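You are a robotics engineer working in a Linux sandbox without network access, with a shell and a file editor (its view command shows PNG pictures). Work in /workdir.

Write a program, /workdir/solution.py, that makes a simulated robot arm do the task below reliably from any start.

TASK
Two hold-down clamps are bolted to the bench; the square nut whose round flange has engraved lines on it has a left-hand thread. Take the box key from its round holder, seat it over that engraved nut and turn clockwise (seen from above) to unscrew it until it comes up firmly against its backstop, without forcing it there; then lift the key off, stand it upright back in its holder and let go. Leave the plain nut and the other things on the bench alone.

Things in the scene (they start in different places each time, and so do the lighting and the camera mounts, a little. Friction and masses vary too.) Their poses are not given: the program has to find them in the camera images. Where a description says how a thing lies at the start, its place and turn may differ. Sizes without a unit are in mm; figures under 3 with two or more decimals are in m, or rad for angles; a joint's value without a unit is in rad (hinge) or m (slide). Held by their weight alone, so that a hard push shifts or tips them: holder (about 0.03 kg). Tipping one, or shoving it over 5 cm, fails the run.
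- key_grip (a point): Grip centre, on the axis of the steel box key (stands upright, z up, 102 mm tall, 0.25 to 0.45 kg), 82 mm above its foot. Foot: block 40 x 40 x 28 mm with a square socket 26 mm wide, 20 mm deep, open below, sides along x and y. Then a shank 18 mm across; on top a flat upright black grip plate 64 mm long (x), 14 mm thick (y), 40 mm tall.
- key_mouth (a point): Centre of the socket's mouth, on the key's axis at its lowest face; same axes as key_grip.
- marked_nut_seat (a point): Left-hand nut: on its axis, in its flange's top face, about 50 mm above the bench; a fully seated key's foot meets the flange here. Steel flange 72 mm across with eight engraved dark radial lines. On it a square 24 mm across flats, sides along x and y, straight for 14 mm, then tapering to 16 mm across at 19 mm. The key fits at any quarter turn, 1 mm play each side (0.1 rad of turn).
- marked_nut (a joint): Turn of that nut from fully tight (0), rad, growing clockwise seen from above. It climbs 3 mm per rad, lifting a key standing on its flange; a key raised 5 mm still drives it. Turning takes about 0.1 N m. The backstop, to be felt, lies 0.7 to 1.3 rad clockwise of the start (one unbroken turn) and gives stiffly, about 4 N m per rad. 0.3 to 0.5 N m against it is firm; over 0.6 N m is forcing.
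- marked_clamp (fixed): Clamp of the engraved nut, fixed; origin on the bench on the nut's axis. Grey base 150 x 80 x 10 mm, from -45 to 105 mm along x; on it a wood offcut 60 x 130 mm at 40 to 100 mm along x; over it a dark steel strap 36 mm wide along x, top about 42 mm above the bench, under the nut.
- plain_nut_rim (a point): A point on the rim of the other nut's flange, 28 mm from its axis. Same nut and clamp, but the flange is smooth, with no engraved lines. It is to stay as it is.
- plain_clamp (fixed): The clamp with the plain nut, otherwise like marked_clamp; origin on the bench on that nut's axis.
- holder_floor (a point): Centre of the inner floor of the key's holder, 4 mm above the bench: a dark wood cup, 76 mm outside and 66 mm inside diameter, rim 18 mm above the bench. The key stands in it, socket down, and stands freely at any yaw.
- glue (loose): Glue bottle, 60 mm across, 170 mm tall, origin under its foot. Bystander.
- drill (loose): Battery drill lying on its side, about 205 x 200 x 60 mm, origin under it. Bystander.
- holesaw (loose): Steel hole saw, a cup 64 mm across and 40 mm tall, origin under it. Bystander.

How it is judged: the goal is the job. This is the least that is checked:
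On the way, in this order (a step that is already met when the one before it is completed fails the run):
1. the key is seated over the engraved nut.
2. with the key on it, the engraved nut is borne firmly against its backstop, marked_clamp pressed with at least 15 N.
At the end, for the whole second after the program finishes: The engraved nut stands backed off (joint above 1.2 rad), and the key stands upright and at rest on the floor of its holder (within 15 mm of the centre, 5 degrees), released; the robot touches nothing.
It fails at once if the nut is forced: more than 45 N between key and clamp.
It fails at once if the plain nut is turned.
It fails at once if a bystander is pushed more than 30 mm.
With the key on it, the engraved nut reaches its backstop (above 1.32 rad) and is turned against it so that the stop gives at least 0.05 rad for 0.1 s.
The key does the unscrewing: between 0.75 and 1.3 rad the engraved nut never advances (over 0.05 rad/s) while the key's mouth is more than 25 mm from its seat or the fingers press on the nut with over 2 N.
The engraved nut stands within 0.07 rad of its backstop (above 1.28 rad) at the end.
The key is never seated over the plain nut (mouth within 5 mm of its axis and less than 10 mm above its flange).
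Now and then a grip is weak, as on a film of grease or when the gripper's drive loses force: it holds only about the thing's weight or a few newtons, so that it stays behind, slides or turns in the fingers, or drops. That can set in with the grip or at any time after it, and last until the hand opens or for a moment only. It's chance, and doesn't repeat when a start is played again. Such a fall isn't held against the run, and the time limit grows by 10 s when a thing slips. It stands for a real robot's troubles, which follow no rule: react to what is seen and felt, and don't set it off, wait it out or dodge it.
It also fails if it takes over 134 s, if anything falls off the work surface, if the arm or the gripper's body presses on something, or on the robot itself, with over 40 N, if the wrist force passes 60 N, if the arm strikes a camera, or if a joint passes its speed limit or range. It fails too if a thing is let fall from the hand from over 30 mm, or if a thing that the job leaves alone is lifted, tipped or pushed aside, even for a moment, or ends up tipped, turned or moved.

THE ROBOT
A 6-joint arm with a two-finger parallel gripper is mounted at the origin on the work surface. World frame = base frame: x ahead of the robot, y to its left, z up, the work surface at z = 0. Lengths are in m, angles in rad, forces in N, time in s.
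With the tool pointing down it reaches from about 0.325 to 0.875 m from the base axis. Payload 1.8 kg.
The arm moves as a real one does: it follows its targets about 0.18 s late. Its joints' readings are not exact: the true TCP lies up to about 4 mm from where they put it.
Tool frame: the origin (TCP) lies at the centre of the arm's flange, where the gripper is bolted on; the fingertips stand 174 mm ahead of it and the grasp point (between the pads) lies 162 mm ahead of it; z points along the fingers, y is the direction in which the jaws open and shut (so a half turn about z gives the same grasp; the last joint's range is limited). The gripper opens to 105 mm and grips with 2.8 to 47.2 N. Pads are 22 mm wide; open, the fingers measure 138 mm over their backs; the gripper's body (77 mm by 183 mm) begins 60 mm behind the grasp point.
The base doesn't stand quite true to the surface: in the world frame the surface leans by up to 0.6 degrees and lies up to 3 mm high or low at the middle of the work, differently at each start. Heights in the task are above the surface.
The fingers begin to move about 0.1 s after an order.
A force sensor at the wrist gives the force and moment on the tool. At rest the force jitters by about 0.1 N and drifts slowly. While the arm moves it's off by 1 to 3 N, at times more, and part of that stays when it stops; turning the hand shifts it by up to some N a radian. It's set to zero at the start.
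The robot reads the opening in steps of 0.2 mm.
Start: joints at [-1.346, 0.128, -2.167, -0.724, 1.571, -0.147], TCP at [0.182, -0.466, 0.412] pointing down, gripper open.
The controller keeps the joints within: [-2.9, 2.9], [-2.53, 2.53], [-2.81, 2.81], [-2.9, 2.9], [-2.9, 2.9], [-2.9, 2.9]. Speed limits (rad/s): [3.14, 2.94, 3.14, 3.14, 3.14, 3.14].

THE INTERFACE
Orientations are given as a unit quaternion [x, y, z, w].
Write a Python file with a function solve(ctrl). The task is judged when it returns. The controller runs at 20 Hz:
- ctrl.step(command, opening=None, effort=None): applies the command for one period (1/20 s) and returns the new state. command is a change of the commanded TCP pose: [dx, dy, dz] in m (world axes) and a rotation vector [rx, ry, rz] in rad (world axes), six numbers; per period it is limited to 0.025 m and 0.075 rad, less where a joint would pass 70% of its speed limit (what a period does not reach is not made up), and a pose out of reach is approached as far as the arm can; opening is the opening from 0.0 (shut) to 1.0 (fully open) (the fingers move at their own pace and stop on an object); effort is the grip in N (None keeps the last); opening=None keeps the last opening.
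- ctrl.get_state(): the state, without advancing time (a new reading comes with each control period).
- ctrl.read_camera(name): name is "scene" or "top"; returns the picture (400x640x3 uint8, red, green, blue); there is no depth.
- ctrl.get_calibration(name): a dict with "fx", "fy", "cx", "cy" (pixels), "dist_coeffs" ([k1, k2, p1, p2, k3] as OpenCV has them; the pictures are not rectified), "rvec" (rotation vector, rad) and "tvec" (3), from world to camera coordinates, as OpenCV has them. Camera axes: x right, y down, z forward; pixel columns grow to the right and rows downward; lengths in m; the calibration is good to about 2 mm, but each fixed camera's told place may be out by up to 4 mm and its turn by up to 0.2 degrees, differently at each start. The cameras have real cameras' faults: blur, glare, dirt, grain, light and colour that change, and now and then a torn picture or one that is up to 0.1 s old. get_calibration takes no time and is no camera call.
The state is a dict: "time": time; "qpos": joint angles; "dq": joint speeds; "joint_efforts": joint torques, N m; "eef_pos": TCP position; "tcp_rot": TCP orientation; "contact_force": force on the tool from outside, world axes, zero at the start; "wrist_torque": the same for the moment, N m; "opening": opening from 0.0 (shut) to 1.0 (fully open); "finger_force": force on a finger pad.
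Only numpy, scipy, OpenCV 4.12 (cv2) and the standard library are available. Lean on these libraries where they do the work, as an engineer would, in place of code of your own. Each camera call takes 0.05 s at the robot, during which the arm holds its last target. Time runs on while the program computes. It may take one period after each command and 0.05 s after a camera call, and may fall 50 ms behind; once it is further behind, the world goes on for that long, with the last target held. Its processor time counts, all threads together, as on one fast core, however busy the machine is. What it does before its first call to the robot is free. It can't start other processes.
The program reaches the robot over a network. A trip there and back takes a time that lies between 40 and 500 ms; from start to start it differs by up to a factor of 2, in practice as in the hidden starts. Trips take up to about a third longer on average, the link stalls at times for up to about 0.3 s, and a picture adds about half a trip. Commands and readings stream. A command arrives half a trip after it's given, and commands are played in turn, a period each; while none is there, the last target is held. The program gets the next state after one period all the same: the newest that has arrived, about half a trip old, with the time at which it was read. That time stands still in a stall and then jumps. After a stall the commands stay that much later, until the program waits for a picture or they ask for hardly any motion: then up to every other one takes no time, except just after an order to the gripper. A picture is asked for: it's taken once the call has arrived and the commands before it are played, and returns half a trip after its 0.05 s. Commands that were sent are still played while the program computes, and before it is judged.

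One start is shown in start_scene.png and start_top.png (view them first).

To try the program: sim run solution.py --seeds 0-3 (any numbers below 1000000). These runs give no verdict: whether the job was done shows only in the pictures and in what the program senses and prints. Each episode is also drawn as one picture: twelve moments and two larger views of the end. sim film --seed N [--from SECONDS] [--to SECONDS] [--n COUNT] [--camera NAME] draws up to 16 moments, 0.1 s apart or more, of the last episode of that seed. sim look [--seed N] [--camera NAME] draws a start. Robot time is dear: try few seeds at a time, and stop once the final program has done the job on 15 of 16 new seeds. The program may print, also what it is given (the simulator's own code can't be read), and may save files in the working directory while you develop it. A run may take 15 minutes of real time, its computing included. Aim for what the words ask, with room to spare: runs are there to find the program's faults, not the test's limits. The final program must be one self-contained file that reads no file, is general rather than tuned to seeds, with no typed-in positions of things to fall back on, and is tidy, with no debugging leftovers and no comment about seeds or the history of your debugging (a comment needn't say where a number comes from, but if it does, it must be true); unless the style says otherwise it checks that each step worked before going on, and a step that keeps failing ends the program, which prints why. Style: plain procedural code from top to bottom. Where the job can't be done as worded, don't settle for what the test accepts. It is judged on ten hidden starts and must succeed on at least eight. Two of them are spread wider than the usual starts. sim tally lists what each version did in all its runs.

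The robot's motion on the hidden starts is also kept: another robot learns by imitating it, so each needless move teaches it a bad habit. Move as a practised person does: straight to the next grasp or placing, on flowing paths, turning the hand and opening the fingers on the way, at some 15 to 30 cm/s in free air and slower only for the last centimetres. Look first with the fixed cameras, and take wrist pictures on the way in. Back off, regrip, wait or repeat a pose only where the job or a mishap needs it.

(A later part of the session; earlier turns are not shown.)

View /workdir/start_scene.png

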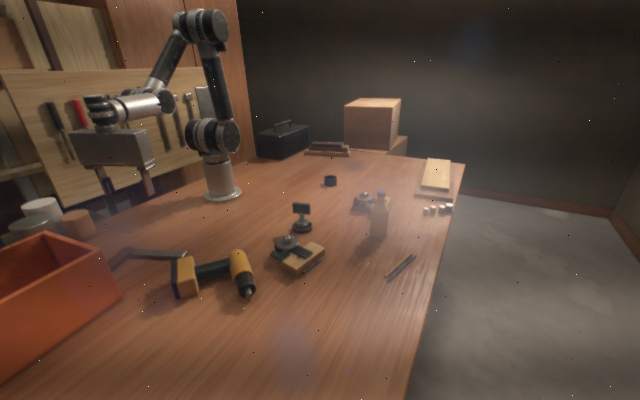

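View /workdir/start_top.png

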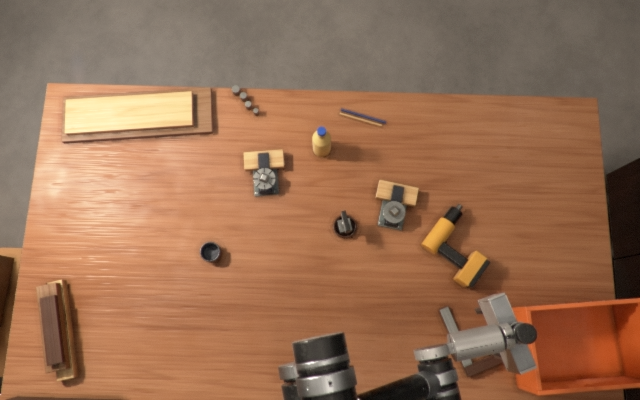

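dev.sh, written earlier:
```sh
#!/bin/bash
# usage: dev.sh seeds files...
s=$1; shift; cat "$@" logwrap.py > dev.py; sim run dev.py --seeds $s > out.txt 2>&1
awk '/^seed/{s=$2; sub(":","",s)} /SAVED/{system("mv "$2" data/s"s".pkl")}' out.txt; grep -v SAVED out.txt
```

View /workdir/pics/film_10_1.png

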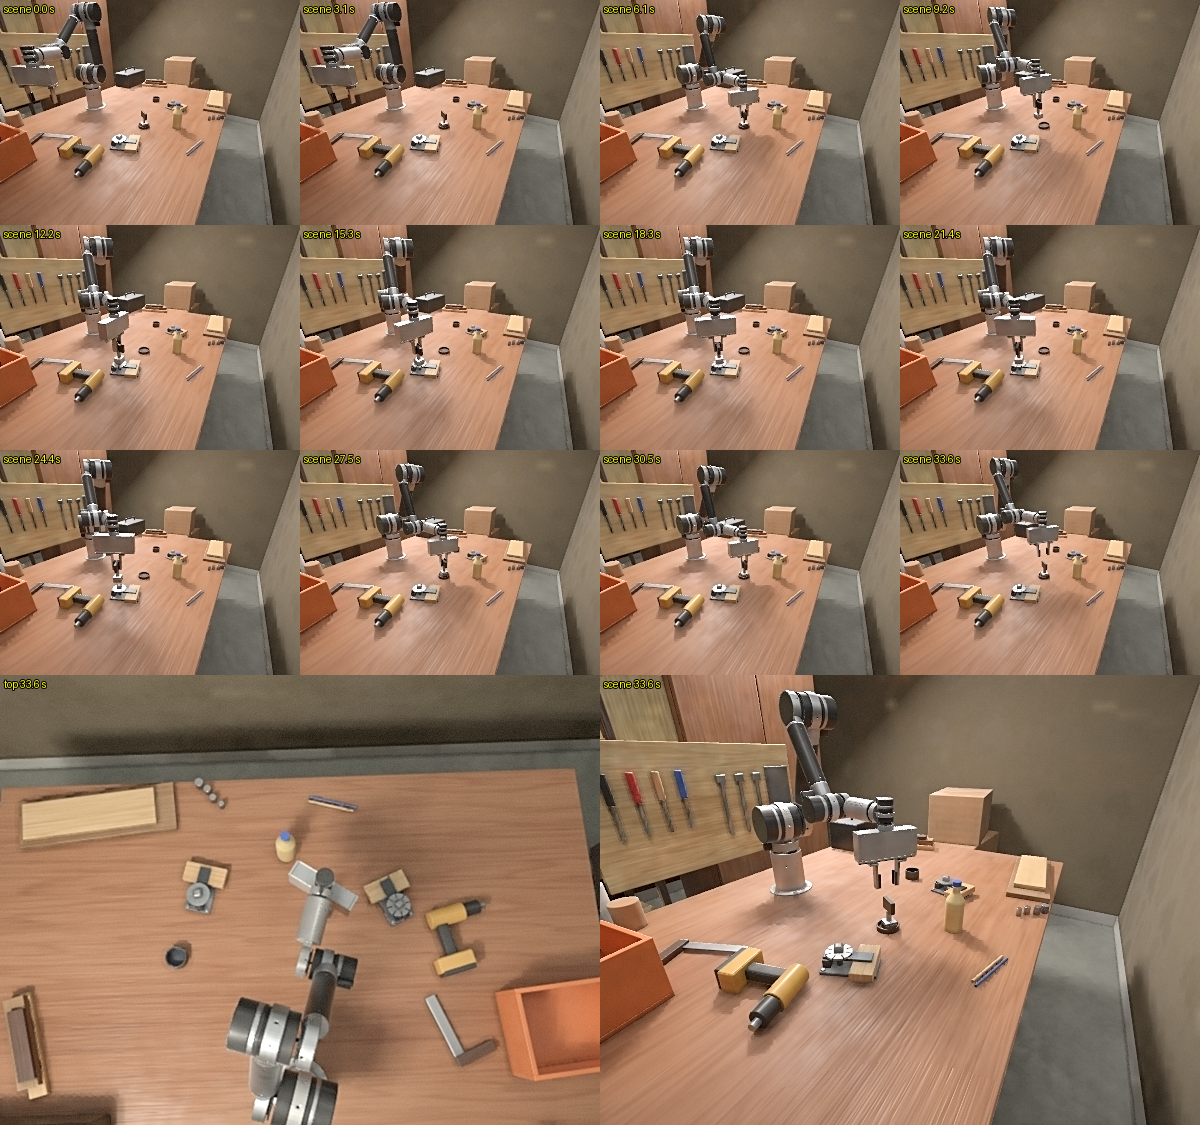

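```bash
cd /workdir; python3 - <<'E'
s=open('vis.py').read()
s=s.replace('''CLIMB = 3 * MM              # of the nut, per rad
FREE_TURN = 0.68            # the backstop is never nearer than this
STOP_STIFFNESS = 4.0        # N m per rad
FIRM = 0.41                 # N m
''','''FREE_TURN = 0.68            # the backstop is never nearer than this
LONGEST_TURN = 1.65         # nor further than this, with the key's play and the stop's give
STOP_STIFFNESS = 3.2        # N m per rad, backstop and hand together
FIRM = 0.41                 # N m
SIDE_STIFFNESS = 3.4 / MM   # N per m, at the foot of the held key
''')
open('vis.py','w').write(s)
s=open('main.py').read()
i=s.index('def step(arm, pose)')
s=s[:i]+'''def step(arm, pose):
    """Command a pose for one period, and make sure that a held key is still there."""
    (p0, r0), (p1, r1) = tcp(arm.pose), tcp(pose)
    state = arm.ctrl.step(np.r_[p1 - p0, (r1 * r0.inv()).as_rotvec()],
                          opening=arm.width / FULL_WIDTH, effort=GRIP_FORCE)
    arm.pose = pose
    arm.log.append(SimpleNamespace(
        time=state["time"], commanded=pose, pose=measured(state), width=state["opening"] * FULL_WIDTH,
        pinch=state["finger_force"], wrench=np.r_[state["contact_force"], state["wrist_torque"]]))
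    if arm.width == 0 and arm.log[-1].width < PLATE - 4 * MM:
        raise Slip("the key is not between the fingers")
    return arm.log[-1]


def move(arm, *targets, speed=0.22):
    """Pass through the targets on minimum-jerk legs that overlap, so that the corners are rounded."""
    start = arm.pose
    legs = np.diff([start, *targets], axis=0)
    lengths = np.linalg.norm(legs[:, :3], axis=1) + HAND_LENGTH * np.abs(legs[:, 4])
    angles = np.linalg.norm(legs[:, 3:], axis=1)
    times = np.max([lengths / speed, 2.6 * np.sqrt(lengths), 0.15 + 1.35 * angles], axis=0)
    begins = np.r_[0, np.cumsum(times[:-1] - 0.6 * np.minimum(times[:-1], times[1:]))]
    for clock in np.arange(PERIOD, begins[-1] + times[-1] + PERIOD, PERIOD):
        u = np.clip((clock - begins) / times, 0, 1)
        step(arm, start + (u ** 3 * (10 - 15 * u + 6 * u ** 2)) @ legs)


def hold(arm, seconds, until=lambda reading: False):
    """Keep the pose for a time, or until a reading meets the condition; tell whether one did."""
    return any(until(step(arm, arm.pose)) for _ in range(round(seconds / PERIOD)))


def feedback_delay(arm):
    """How long the readings lagged the commands over the last move."""
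    commanded = np.array([reading.commanded[:3] for reading in arm.log[-55:]])
    reached = np.array([reading.pose[:3] for reading in arm.log[-25:]])
    return PERIOD * min(range(7, 30), key=lambda n: np.abs(commanded[-25 - n:-n] - reached).sum())


def hand_pose(arm, place, foot_z, yaw):
    """Pose of the hand that puts the held key's foot at a place."""
    return np.r_[place[:2] - arm.key_offset * heading(yaw), foot_z + KEY_GRIP, yaw, 0]


def key_axis(arm, pose):
    return pose[:2] + arm.key_offset * heading(pose[3])


def eased_axis(arm, load):
    """The key's commanded axis, moved a little towards where nothing pushes its foot sideways."""
    axis = key_axis(arm, arm.pose)
    push = np.array([-load[4], load[3]]) / (HAND_LENGTH + KEY_GRIP)     # less noisy than the force
    if np.linalg.norm(push) < 1.0 + 0.5 * max(load[2], 0):              # may be mere friction
        return axis
    centre = key_axis(arm, arm.log[-1].pose) + push / SIDE_STIFFNESS + limited(push, MM)
    return axis + limited(0.25 * (centre - axis), 0.6 * MM)


def carry(arm, target, *first):
    """Take the key to the target over an arch that clears the nuts."""
    move(arm, *first, at_height(arm.pose, CARRY_Z), at_height(target, CARRY_Z), target)
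    arm.delay = feedback_delay(arm)


def lower(arm, edge_z, floor_z):
    """Lower the key past an edge until it bears on something. Return its foot's height and the load."""
    blocked = 0.0
    while arm.pose[2] - KEY_GRIP > floor_z - 25 * MM:
        commanded, reached = arm.pose[2] - KEY_GRIP, arm.log[-1].pose[2] - KEY_GRIP
        load = wrench(arm.log[-2:]) - arm.free
        arrived = np.linalg.norm((arm.log[-1].pose - arm.pose)[:3]) < 12 * MM
        if reached > edge_z and np.linalg.norm(load[:3]) < 2.5:
            arm.free = arm.free + 0.15 * load
        limit = 3 + 0.4 * np.linalg.norm(load[:2]) if reached < floor_z + 8 * MM else 12
        if load[2] > limit or blocked > 1.5:
            return reached, load
        # Readings are late: the speed and the lead over them bound how hard the key can land.
        travel = np.interp(commanded - floor_z, [1 * MM, 5 * MM], [2.4 * MM, 5.2 * MM]) * PERIOD / arm.delay
        travel = np.clip(commanded - min(reached, edge_z) + 7 * MM, 0, travel)
        blocked = blocked + PERIOD if travel < 0.02 * MM else 0.0
        axis = eased_axis(arm, load) if arrived else key_axis(arm, arm.pose)
        step(arm, hand_pose(arm, axis, commanded - travel, arm.pose[3]))
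    raise Slip("the key does not bear on anything")


def bearing_point(load):
    """Where, from the hand's axis, the key's foot is being pushed up."""
    return (np.array([-load[4], load[3]]) - (HAND_LENGTH + KEY_GRIP) * load[:2]) / max(load[2], 1.0)


# ---------------------------------------------------------------- the job

def grasp(arm, job):
    """Close on the grip plate. The pad that touches first shows how far to the side the key stands."""
    azimuth = np.arctan2(job.key[1], job.key[0])
    yaw = job.key[2] if job.seated else nearest(job.key[2], azimuth, np.pi)
    arm.width, arm.key_offset = OPEN_WIDTH, 0.0
    target = hand_pose(arm, job.key[:2] + job.bias, job.key_z, yaw)
    if np.linalg.norm((target - arm.pose)[:2]) > 10 * MM:
        move(arm, raised(target, 60 * MM), target)
    else:
        move(arm, target)
    start = len(arm.log)
    for width in np.arange(OPEN_WIDTH - 4 * MM, PLATE - 3 * MM, -1.3 * MM):
        arm.width = width
        step(arm, arm.pose)
    arm.width = 0
    if not hold(arm, 1.5, lambda reading: reading.pinch > 0.7 * GRIP_FORCE and reading.width < PLATE + 1.5 * MM):
        raise Slip("the fingers have no firm hold on the grip plate")
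    first = next(i for i in range(start, len(arm.log)) if arm.log[i].pinch > 0.1)
    arm.empty = wrench(arm.log[first - 9:first - 1])
    nudges = [reading for reading in arm.log[first:] if reading.pinch < 3]
    if nudges:
        side = np.sign((wrench(nudges) - arm.empty)[3:5] @ heading(yaw))
        shift = side * (arm.log[first].width - PLATE) / 2 * heading(yaw + np.pi / 2)
        job.bias = job.bias + shift
        job.key = np.r_[job.key[:2] - shift, yaw]
        print("DBG shift", shift * 1e3)


def lift_and_seat(arm, job):
    """Lift the key, carry it to the nut and lower it over the square. Tell whether it is seated."""
    clear = raised(arm.pose, 26 * MM)
    move(arm, clear, speed=0.04)
    start = len(arm.log)
    hold(arm, 0.45)
    yaw = nearest(job.nut[2], max(clear[3], np.arctan2(job.nut[1], job.nut[0]) - 0.45), np.pi / 2)
    carry(arm, hand_pose(arm, job.nut[:2] + job.bias, NUT_TOP_Z + 8 * MM, yaw))

    # The moment of the key's weight, felt while it hung still, shows where it sits along the pads.
    arm.free = wrench(sorted(arm.log[start:], key=lambda reading: np.linalg.norm((reading.pose - clear)[:3]))[:8])
    weight = arm.free - arm.empty
    offset = weight[3:5] @ heading(clear[3] + np.pi / 2) / max(-weight[2], 2.4)
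    arm.key_offset = np.clip(0.8 * offset, -10 * MM, 10 * MM)
    job.bias = job.bias + arm.key_offset * heading(clear[3])
    print("DBG weight", weight, offset * 1e3, job.bias * 1e3, arm.delay)
    place = job.nut[:2] + job.bias
    for _ in range(4):
        move(arm, hand_pose(arm, place, NUT_TOP_Z + 4 * MM, yaw))
        foot_z, load = lower(arm, NUT_TOP_Z + MM, FLANGE_Z + MM)
        print("DBG seat", arm.log[-1].time, foot_z * 1e3, load, (key_axis(arm, arm.pose) - place) * 1e3)
        if foot_z < FLANGE_Z + 9 * MM:
            job.seated, job.key_z = True, foot_z
            return True
        place = key_axis(arm, arm.pose) + limited(bearing_point(load) - arm.key_offset * heading(yaw), 5 * MM)
        move(arm, at_height(arm.pose, foot_z + 5 * MM))
    return False


def unscrew(arm, job):
    """Turn clockwise, briskly while the backstop cannot be near and then by feel, up to a firm torque."""
    move(arm, at_height(arm.pose, job.key_z + 5 * MM))      # room for the nut to climb
    start_yaw, rate, firm_since = arm.pose[3], 0.0, None
    while True:
        reading = arm.log[-1]
        load = wrench(arm.log[-2:]) - arm.free
        torque = reading.wrench[5] - arm.free[5]
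        turned = start_yaw - arm.pose[3]
        if turned > LONGEST_TURN:
            raise Failure("no backstop was felt")
        firm_since = (firm_since or reading.time) if torque > FIRM - 0.05 else None
        if firm_since and reading.time - firm_since > 0.1:
            break
        # Readings are late: never command more turn beyond them than the backstop could take.
        lead = nearest(reading.pose[3] - arm.pose[3], 0, 2 * np.pi)
        room = (FIRM - max(torque, 0.08)) / STOP_STIFFNESS + 0.008 - lead
        creep = np.clip(room / PERIOD, 0, 0.085 / arm.delay)
        brisk = min(0.7, np.sqrt(3.0 * max(FREE_TURN - turned, 0)))
        rate = min(max(creep, brisk), rate + 1.5 * PERIOD)
        step(arm, hand_pose(arm, eased_axis(arm, load), job.key_z + 5 * MM, arm.pose[3] - rate * PERIOD))
    job.firm = True
    print("DBG firm", reading.time, turned, torque, (key_axis(arm, arm.pose) - job.nut[:2] - job.bias) * 1e3)
    move(arm, hand_pose(arm, key_axis(arm, arm.pose), job.key_z + 5 * MM, arm.pose[3] + 0.16))


def stow(arm, job):
    """Lift the key clear, stand it in the holder and let go."""
    hover = hand_pose(arm, job.holder + job.bias, RIM_Z + 4 * MM, nearest(job.stow_yaw, arm.pose[3] + 0.8, np.pi))
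    carry(arm, hover, raised(arm.pose, 12 * MM))
    foot_z, load = lower(arm, RIM_Z, FLOOR_Z)
    print("DBG stow", arm.log[-1].time, foot_z * 1e3, load, arm.delay)
    move(arm, at_height(arm.pose, foot_z))
    arm.width = OPEN_WIDTH
    hold(arm, 0.3)
    move(arm, raised(arm.pose, 80 * MM))
    hold(arm, 0.8)


def solve(ctrl):
    cv2.setNumThreads(1)
    np.set_printoptions(precision=3, suppress=True)  # DBG
    home = measured(ctrl.get_state())
    arm = SimpleNamespace(ctrl=ctrl, pose=home, width=FULL_WIDTH, key_offset=0.0, log=[])
    try:
        job = survey(ctrl)
        grasp(arm, job)
        if lift_and_seat(arm, job):
            unscrew(arm, job)
        stow(arm, job)
    except (Failure, Slip) as reason:
        print("Stopped:", reason, arm.log[-1].time)
        arm.width = OPEN_WIDTH
        move(arm, raised(arm.pose, 0.06), home)
        look(ctrl, "top"), look(ctrl, "scene")
'''
s=s.replace('''def wrench(states):
    return np.mean([np.r_[s["contact_force"], s["wrist_torque"]] for s in states], axis=0)''','''def wrench(readings):
    return np.mean([reading.wrench for reading in readings], axis=0)''')
s=s.replace('''def tcp(pose):''','''def at_height(pose, foot_z):
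    return np.r_[pose[:2], foot_z + KEY_GRIP, pose[3:]]


def tcp(pose):''')
open('main.py','w').write(s)
E
cat > plot.py <<'E'
import pickle,sys,numpy as np,cv2
from scipy.spatial.transform import Rotation as R
rows=[]
for sd in sys.argv[1:]:
    L=pickle.load(open(f'data/s{sd}.pkl','rb'))['log'];g=lambda k:np.array([s[k] for s in L])
    t=g('time');F=g('contact_force');T=g('wrist_torque');p=g('eef_pos');y=np.unwrap(R.from_quat(g('tcp_rot')).as_euler('ZYX')[:,0])
    H=300;im=np.full((H,1800,3),255,'u1');sx=1780/max(32,t[-1])
    for k in range(0,int(t[-1])+1,2): cv2.line(im,(int(k*sx),0),(int(k*sx),H),(225,)*3);cv2.putText(im,str(k),(int(k*sx),H-3),0,.4,(0,0,0))
    for v in range(-10,51,10): cv2.line(im,(0,240-v*5+0),(1800,240-v*5),(200,)*3 if v else (0,0,0))
    for i,(n,v,c) in enumerate([('Fz',F[:,2],(255,0,0)),('Flat',np.hypot(*F[:,:2].T),(0,160,0)),('Tz*100',T[:,2]*100,(0,0,255)),('pinch',g('finger_force'),(0,160,255)),('z/2.5',(p[:,2]-.244)*400,(0,0,0)),('yaw*10+20',y*10+20,(200,0,200)),('width/2',g('opening')*52.5,(160,160,0))]):
        cv2.polylines(im,[np.c_[t*sx,240-v*5].astype('i4')],False,c,1,cv2.LINE_AA);cv2.putText(im,n,(5,35+i*15),0,.45,c)
    cv2.putText(im,'seed '+sd,(5,15),0,.6,(0,0,0),2);rows.append(im)
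    i=T[:,2].argmax();print(sd,'maxTz %.3f lat %.1f Fz %.1f; t>0.35: %.2f; maxF %.1f'%(T[i,2],np.hypot(*F[i,:2]),F[i,2],np.ptp(t[T[:,2]>.35]) if T[i,2]>.35 else 0,np.linalg.norm(F,axis=1).max()))
cv2.imwrite('a.png',np.vstack(rows))
E
./dev.sh 1-6 vis.py main.py | grep -v -e "DBG key" -e drawn; python3 plot.py 1 2 3 4 5 6
```

View /workdir/a.png

```text
seed 1: ran (35.2 s, 0.85 s of it while the program computed)
  peaks (forces smoothed over 0.04 s; joint_speed as a share of its limit): {'wrist_N': 11.12, 'joint_speed': 0.48}
  printed:
    DBG engr [np.float64(0.05), np.float64(0.36), np.float64(0.06)]
    DBG pose [ 0.524 -0.077  2.546 -0.001  0.   ] [  6.496 -12.031] -0.057605678882170164
    DBG shift [-0.511 -0.754]
    DBG weight [ 0.044 -0.091 -2.74   0.008  0.008  0.002] 4.0975406684583024 [ 4.802 -7.404] 0.8
    DBG seat 15.65 50.36200130411893 [-1.489  4.825  5.343  1.204  0.325  0.011] [-0.051 -3.181]
    DBG firm 24.55 1.3153540451314703 0.3808250489696145 [ 3.157 -3.686]
    DBG stow 31.3 5.558282023674546 [-0.191  0.655  3.283  0.079  0.006  0.006] 0.9
seed 2: ran (14.05 s, 0.86 s of it while the program computed)
  peaks (forces smoothed over 0.04 s; joint_speed as a share of its limit): {'wrist_N': 2.21, 'joint_speed': 0.33}
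  printed:
    DBG engr [np.float64(0.07), np.float64(0.43)]
    DBG pose [ 0.452  0.01   0.748 -0.001 -0.001] [-9.796  2.579] 0.057871082271391594
    DBG shift [ 0.553 -0.596]
    Stopped: the key is not between the fingers 8.375
seed 3: ran (12.82 s, 0.84 s of it while the program computed)
  peaks (forces smoothed over 0.04 s; joint_speed as a share of its limit): {'wrist_N': 1.61, 'joint_speed': 0.29}
  printed:
    DBG engr [np.float64(0.4), np.float64(0.02)]
    DBG pose [ 0.464 -0.061  2.824 -0.001 -0.002] [ 1.976 -3.446] -0.13045027213650418
    DBG shift [1.292 3.927]
    Stopped: the key is not between the fingers 7.6917
seed 4: ran (29.74 s, 0.83 s of it while the program computed)
  peaks (forces smoothed over 0.04 s; joint_speed as a share of its limit): {'wrist_N': 17.15, 'joint_speed': 0.45}
  printed:
    DBG engr [np.float64(0.03), np.float64(0.4), np.float64(0.01)]
    DBG pose [ 0.563  0.039  0.724 -0.003 -0.002] [-7.212 10.821] 0.08239461259272707
    DBG shift [ 3.772 -4.269]
    DBG weight [ 0.019 -0.006 -3.913 -0.009  0.007 -0.002] 2.784093522904014 [2.556 1.535] 0.7000000000000001
    DBG seat 13.975 50.19459864986801 [ 4.317 -0.063  5.651  0.044 -1.097  0.011] [2.782 2.098]
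    DBG firm 19.5833 1.0290440826167249 0.39849447700363605 [0.579 3.991]
    DBG stow 25.925 4.931670967436588 [-1.044 -0.068  5.157  0.088  0.294  0.02 ] 0.75
seed 5: ran (34.87 s, 0.81 s of it while the program computed)
  peaks (forces smoothed over 0.04 s; joint_speed as a share of its limit): {'wrist_N': 16.94, 'joint_speed': 0.31}
  printed:
    DBG engr [np.float64(0.4), np.float64(0.03)]
    DBG pose [ 0.564 -0.027  2.982 -0.002 -0.004] [ 2.512 -4.114] -0.10685151986814301
    DBG shift [0.129 0.803]
    DBG weight [ 0.174  0.018 -2.591  0.002 -0.003  0.001] -0.9429229312457138 [-0.616  0.923] 0.8
    DBG seat 15.6917 48.17785669059287 [-0.491  0.725  3.419  0.27   0.097  0.011] [ 1.972 -1.405]
    DBG firm 23.9833 1.262471190838024 0.4020534033865531 [6.581 1.096]
    DBG stow 31.0 5.342233024007284 [-0.671  0.046  4.227  0.04   0.092 -0.003] 0.75
seed 6: ran (32.55 s, 0.82 s of it while the program computed)
  peaks (forces smoothed over 0.04 s; joint_speed as a share of its limit): {'wrist_N': 16.01, 'joint_speed': 0.48}
  printed:
    DBG engr [np.float64(0.08), np.float64(0.42)]
    DBG pose [ 0.524  0.034  2.411 -0.003 -0.003] [-3.44   4.905] -0.032231090947023144
    DBG shift [1.13 1.26]
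    DBG weight [ 0.037  0.129 -3.061  0.01   0.    -0.006] 2.3004102367907 [1.124 1.993] 0.65
    DBG seat 13.9833 49.88080615831801 [ 4.949  1.667  5.339  0.506 -1.237 -0.018] [4.26  2.001]
    DBG firm 22.8 1.405451025775127 0.37193999700397573 [2.801 1.922]
    DBG stow 28.7333 5.020783765732964 [-0.982  0.075  3.914  0.027  0.294  0.004] 0.7000000000000001
6 run
1 maxTz 0.452 lat 6.8 Fz -6.8; t>0.35: 1.17; maxF 11.9
2 maxTz 0.008 lat 0.6 Fz -0.1; t>0.35: 0.00; maxF 2.3
3 maxTz 0.009 lat 0.7 Fz 0.5; t>0.35: 0.00; maxF 2.0
4 maxTz 0.451 lat 3.2 Fz 5.2; t>0.35: 0.87; maxF 17.1
5 maxTz 0.450 lat 9.0 Fz -6.3; t>0.35: 1.00; maxF 16.9
6 maxTz 0.402 lat 5.3 Fz -2.0; t>0.35: 0.72; maxF 16.8
```

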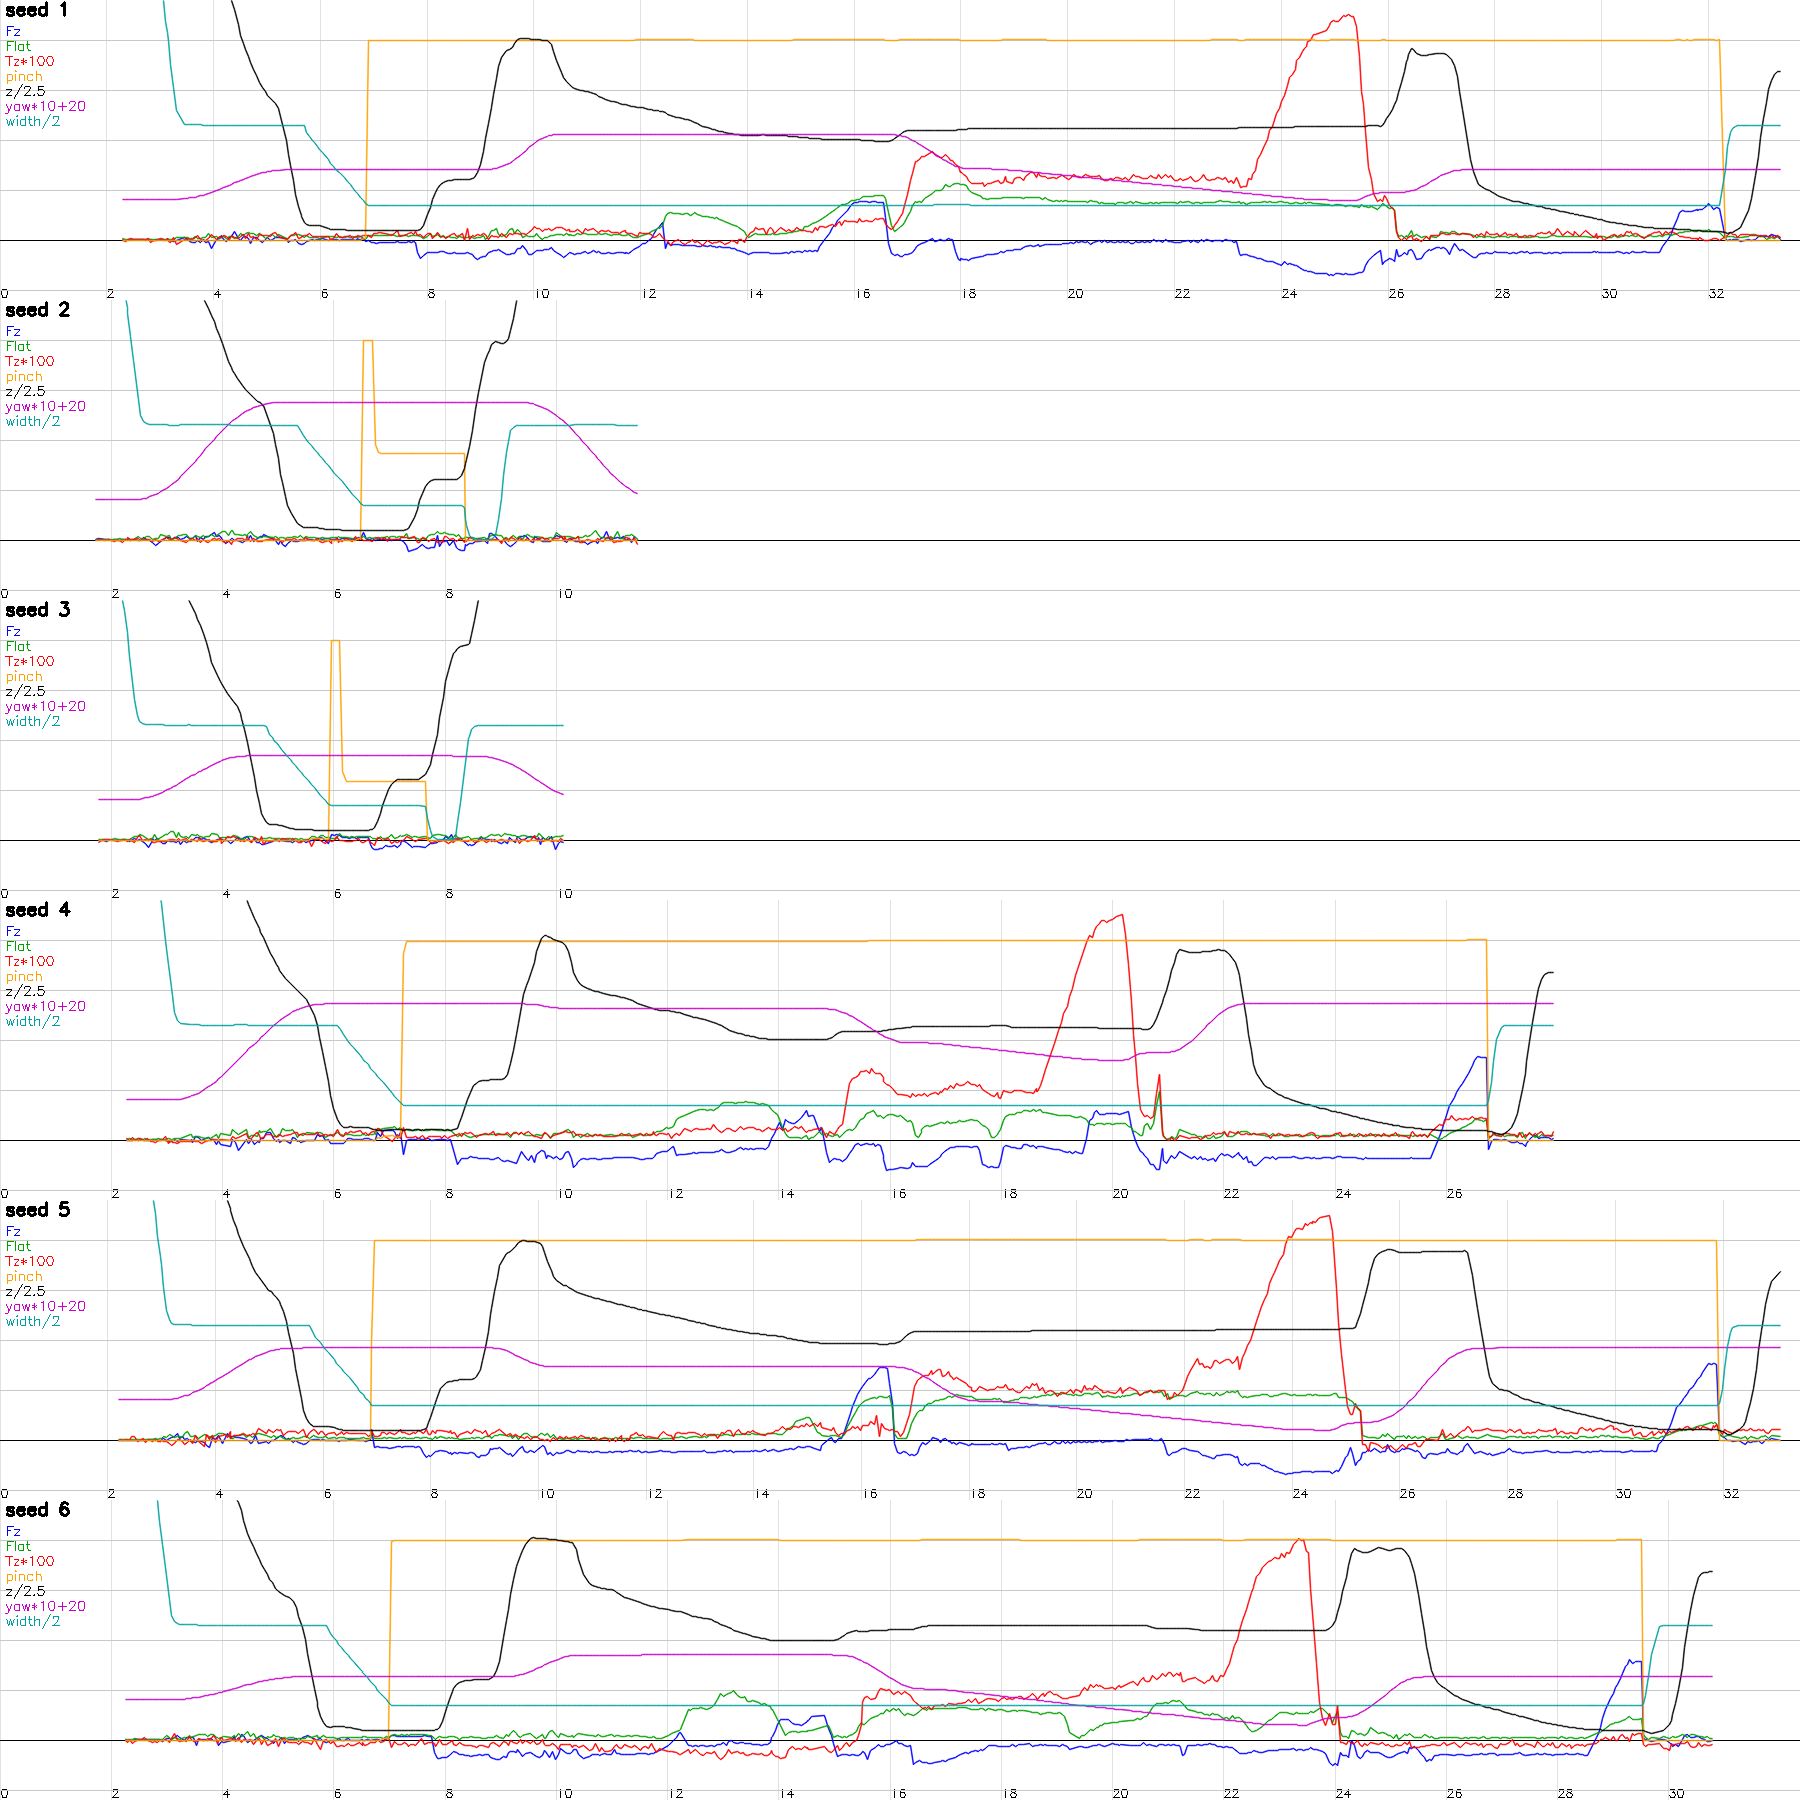

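```bash
cd /workdir; cat > inject.py <<'E'

# test harness: lets the key go once, part of the way to the nut
_inner=solve
class _I:
    def __init__(s,c):
        s.c=c; s.p=np.zeros(3); s.g=None; s.n=0
        s.d=0.02+0.13*((abs(c.get_calibration('top')['tvec'][0])*1e5)%1)
    def __getattr__(s,k): return getattr(s.c,k)
    def step(s,cmd,opening=None,effort=None):
        s.p=s.p+cmd[:3]
        if opening==0 and s.g is None: s.g=s.p
        if s.g is not None and s.n<3 and np.hypot(*(s.p-s.g)[:2])>s.d:
            s.n+=1; opening=.17
        return s.c.step(cmd,opening=opening,effort=effort)
def solve(ctrl): _inner(_I(ctrl))
E
./dev.sh 7-12 vis.py main.py inject.py | grep -e seed -e Stopped -e "DBG key"| grep -v drawn
cat > v.py <<'E'
import pickle,cv2,numpy as np,sys
r=[]
for s in sys.argv[1:]:
    d=pickle.load(open(f'data/s{s}.pkl','rb'))
    r.append(np.vstack([cv2.resize(d['top'][-1][130:290,190:470],(644,368),interpolation=cv2.INTER_CUBIC),cv2.resize(d['scene'][-1][170:285,225:426],(644,368),interpolation=cv2.INTER_CUBIC)]))
cv2.imwrite('a.png',np.vstack([np.hstack(r[i:i+3]) for i in range(0,len(r),3)])[...,::-1])
E
python3 v.py 7 8 9 10 11 12
```

View /workdir/a.png

```text
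seed 7: ran (16.57 s, 0.82 s of it while the program computed)
    DBG key [0.71 0.54 0.83]
    DBG key [0.65 0.75 0.39]
    DBG key [0.5  0.46 0.45]
    Stopped: the key is not between the fingers 10.0167
seed 8: ran (16.74 s, 0.76 s of it while the program computed)
    DBG key [0.79 0.53 0.71]
    DBG key [0.6  0.8  0.16]
    DBG key [0.46 0.43 0.2 ]
    Stopped: the key is not between the fingers 9.45
seed 9: stopped at 6.32 s: the force at the wrist passed 60 N (6.32 s, 0.82 s of it while the program computed)
    DBG key [0.78 0.71 0.26]
    DBG key [0.77 0.82 0.13]
    DBG key [0.54 0.57 0.15]
seed 10: ran (17.07 s, 0.76 s of it while the program computed)
    DBG key [0.85 0.73 0.64]
    DBG key [0.7  0.8  0.31]
    DBG key [0.57 0.57 0.26]
    Stopped: the key is not between the fingers 9.9
seed 11: ran (16.46 s, 0.74 s of it while the program computed)
    DBG key [0.75 0.91 0.22]
    DBG key [0.63 0.61 0.74]
    DBG key [0.58 0.75 0.3 ]
    Stopped: the key is not between the fingers 9.7
seed 12: ran (15.96 s, 0.85 s of it while the program computed)
    DBG key [0.79 0.56 0.8 ]
    DBG key [0.69 0.89 0.44]
    DBG key [0.49 0.55 0.25]
    Stopped: the key is not between the fingers 9.5083
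```

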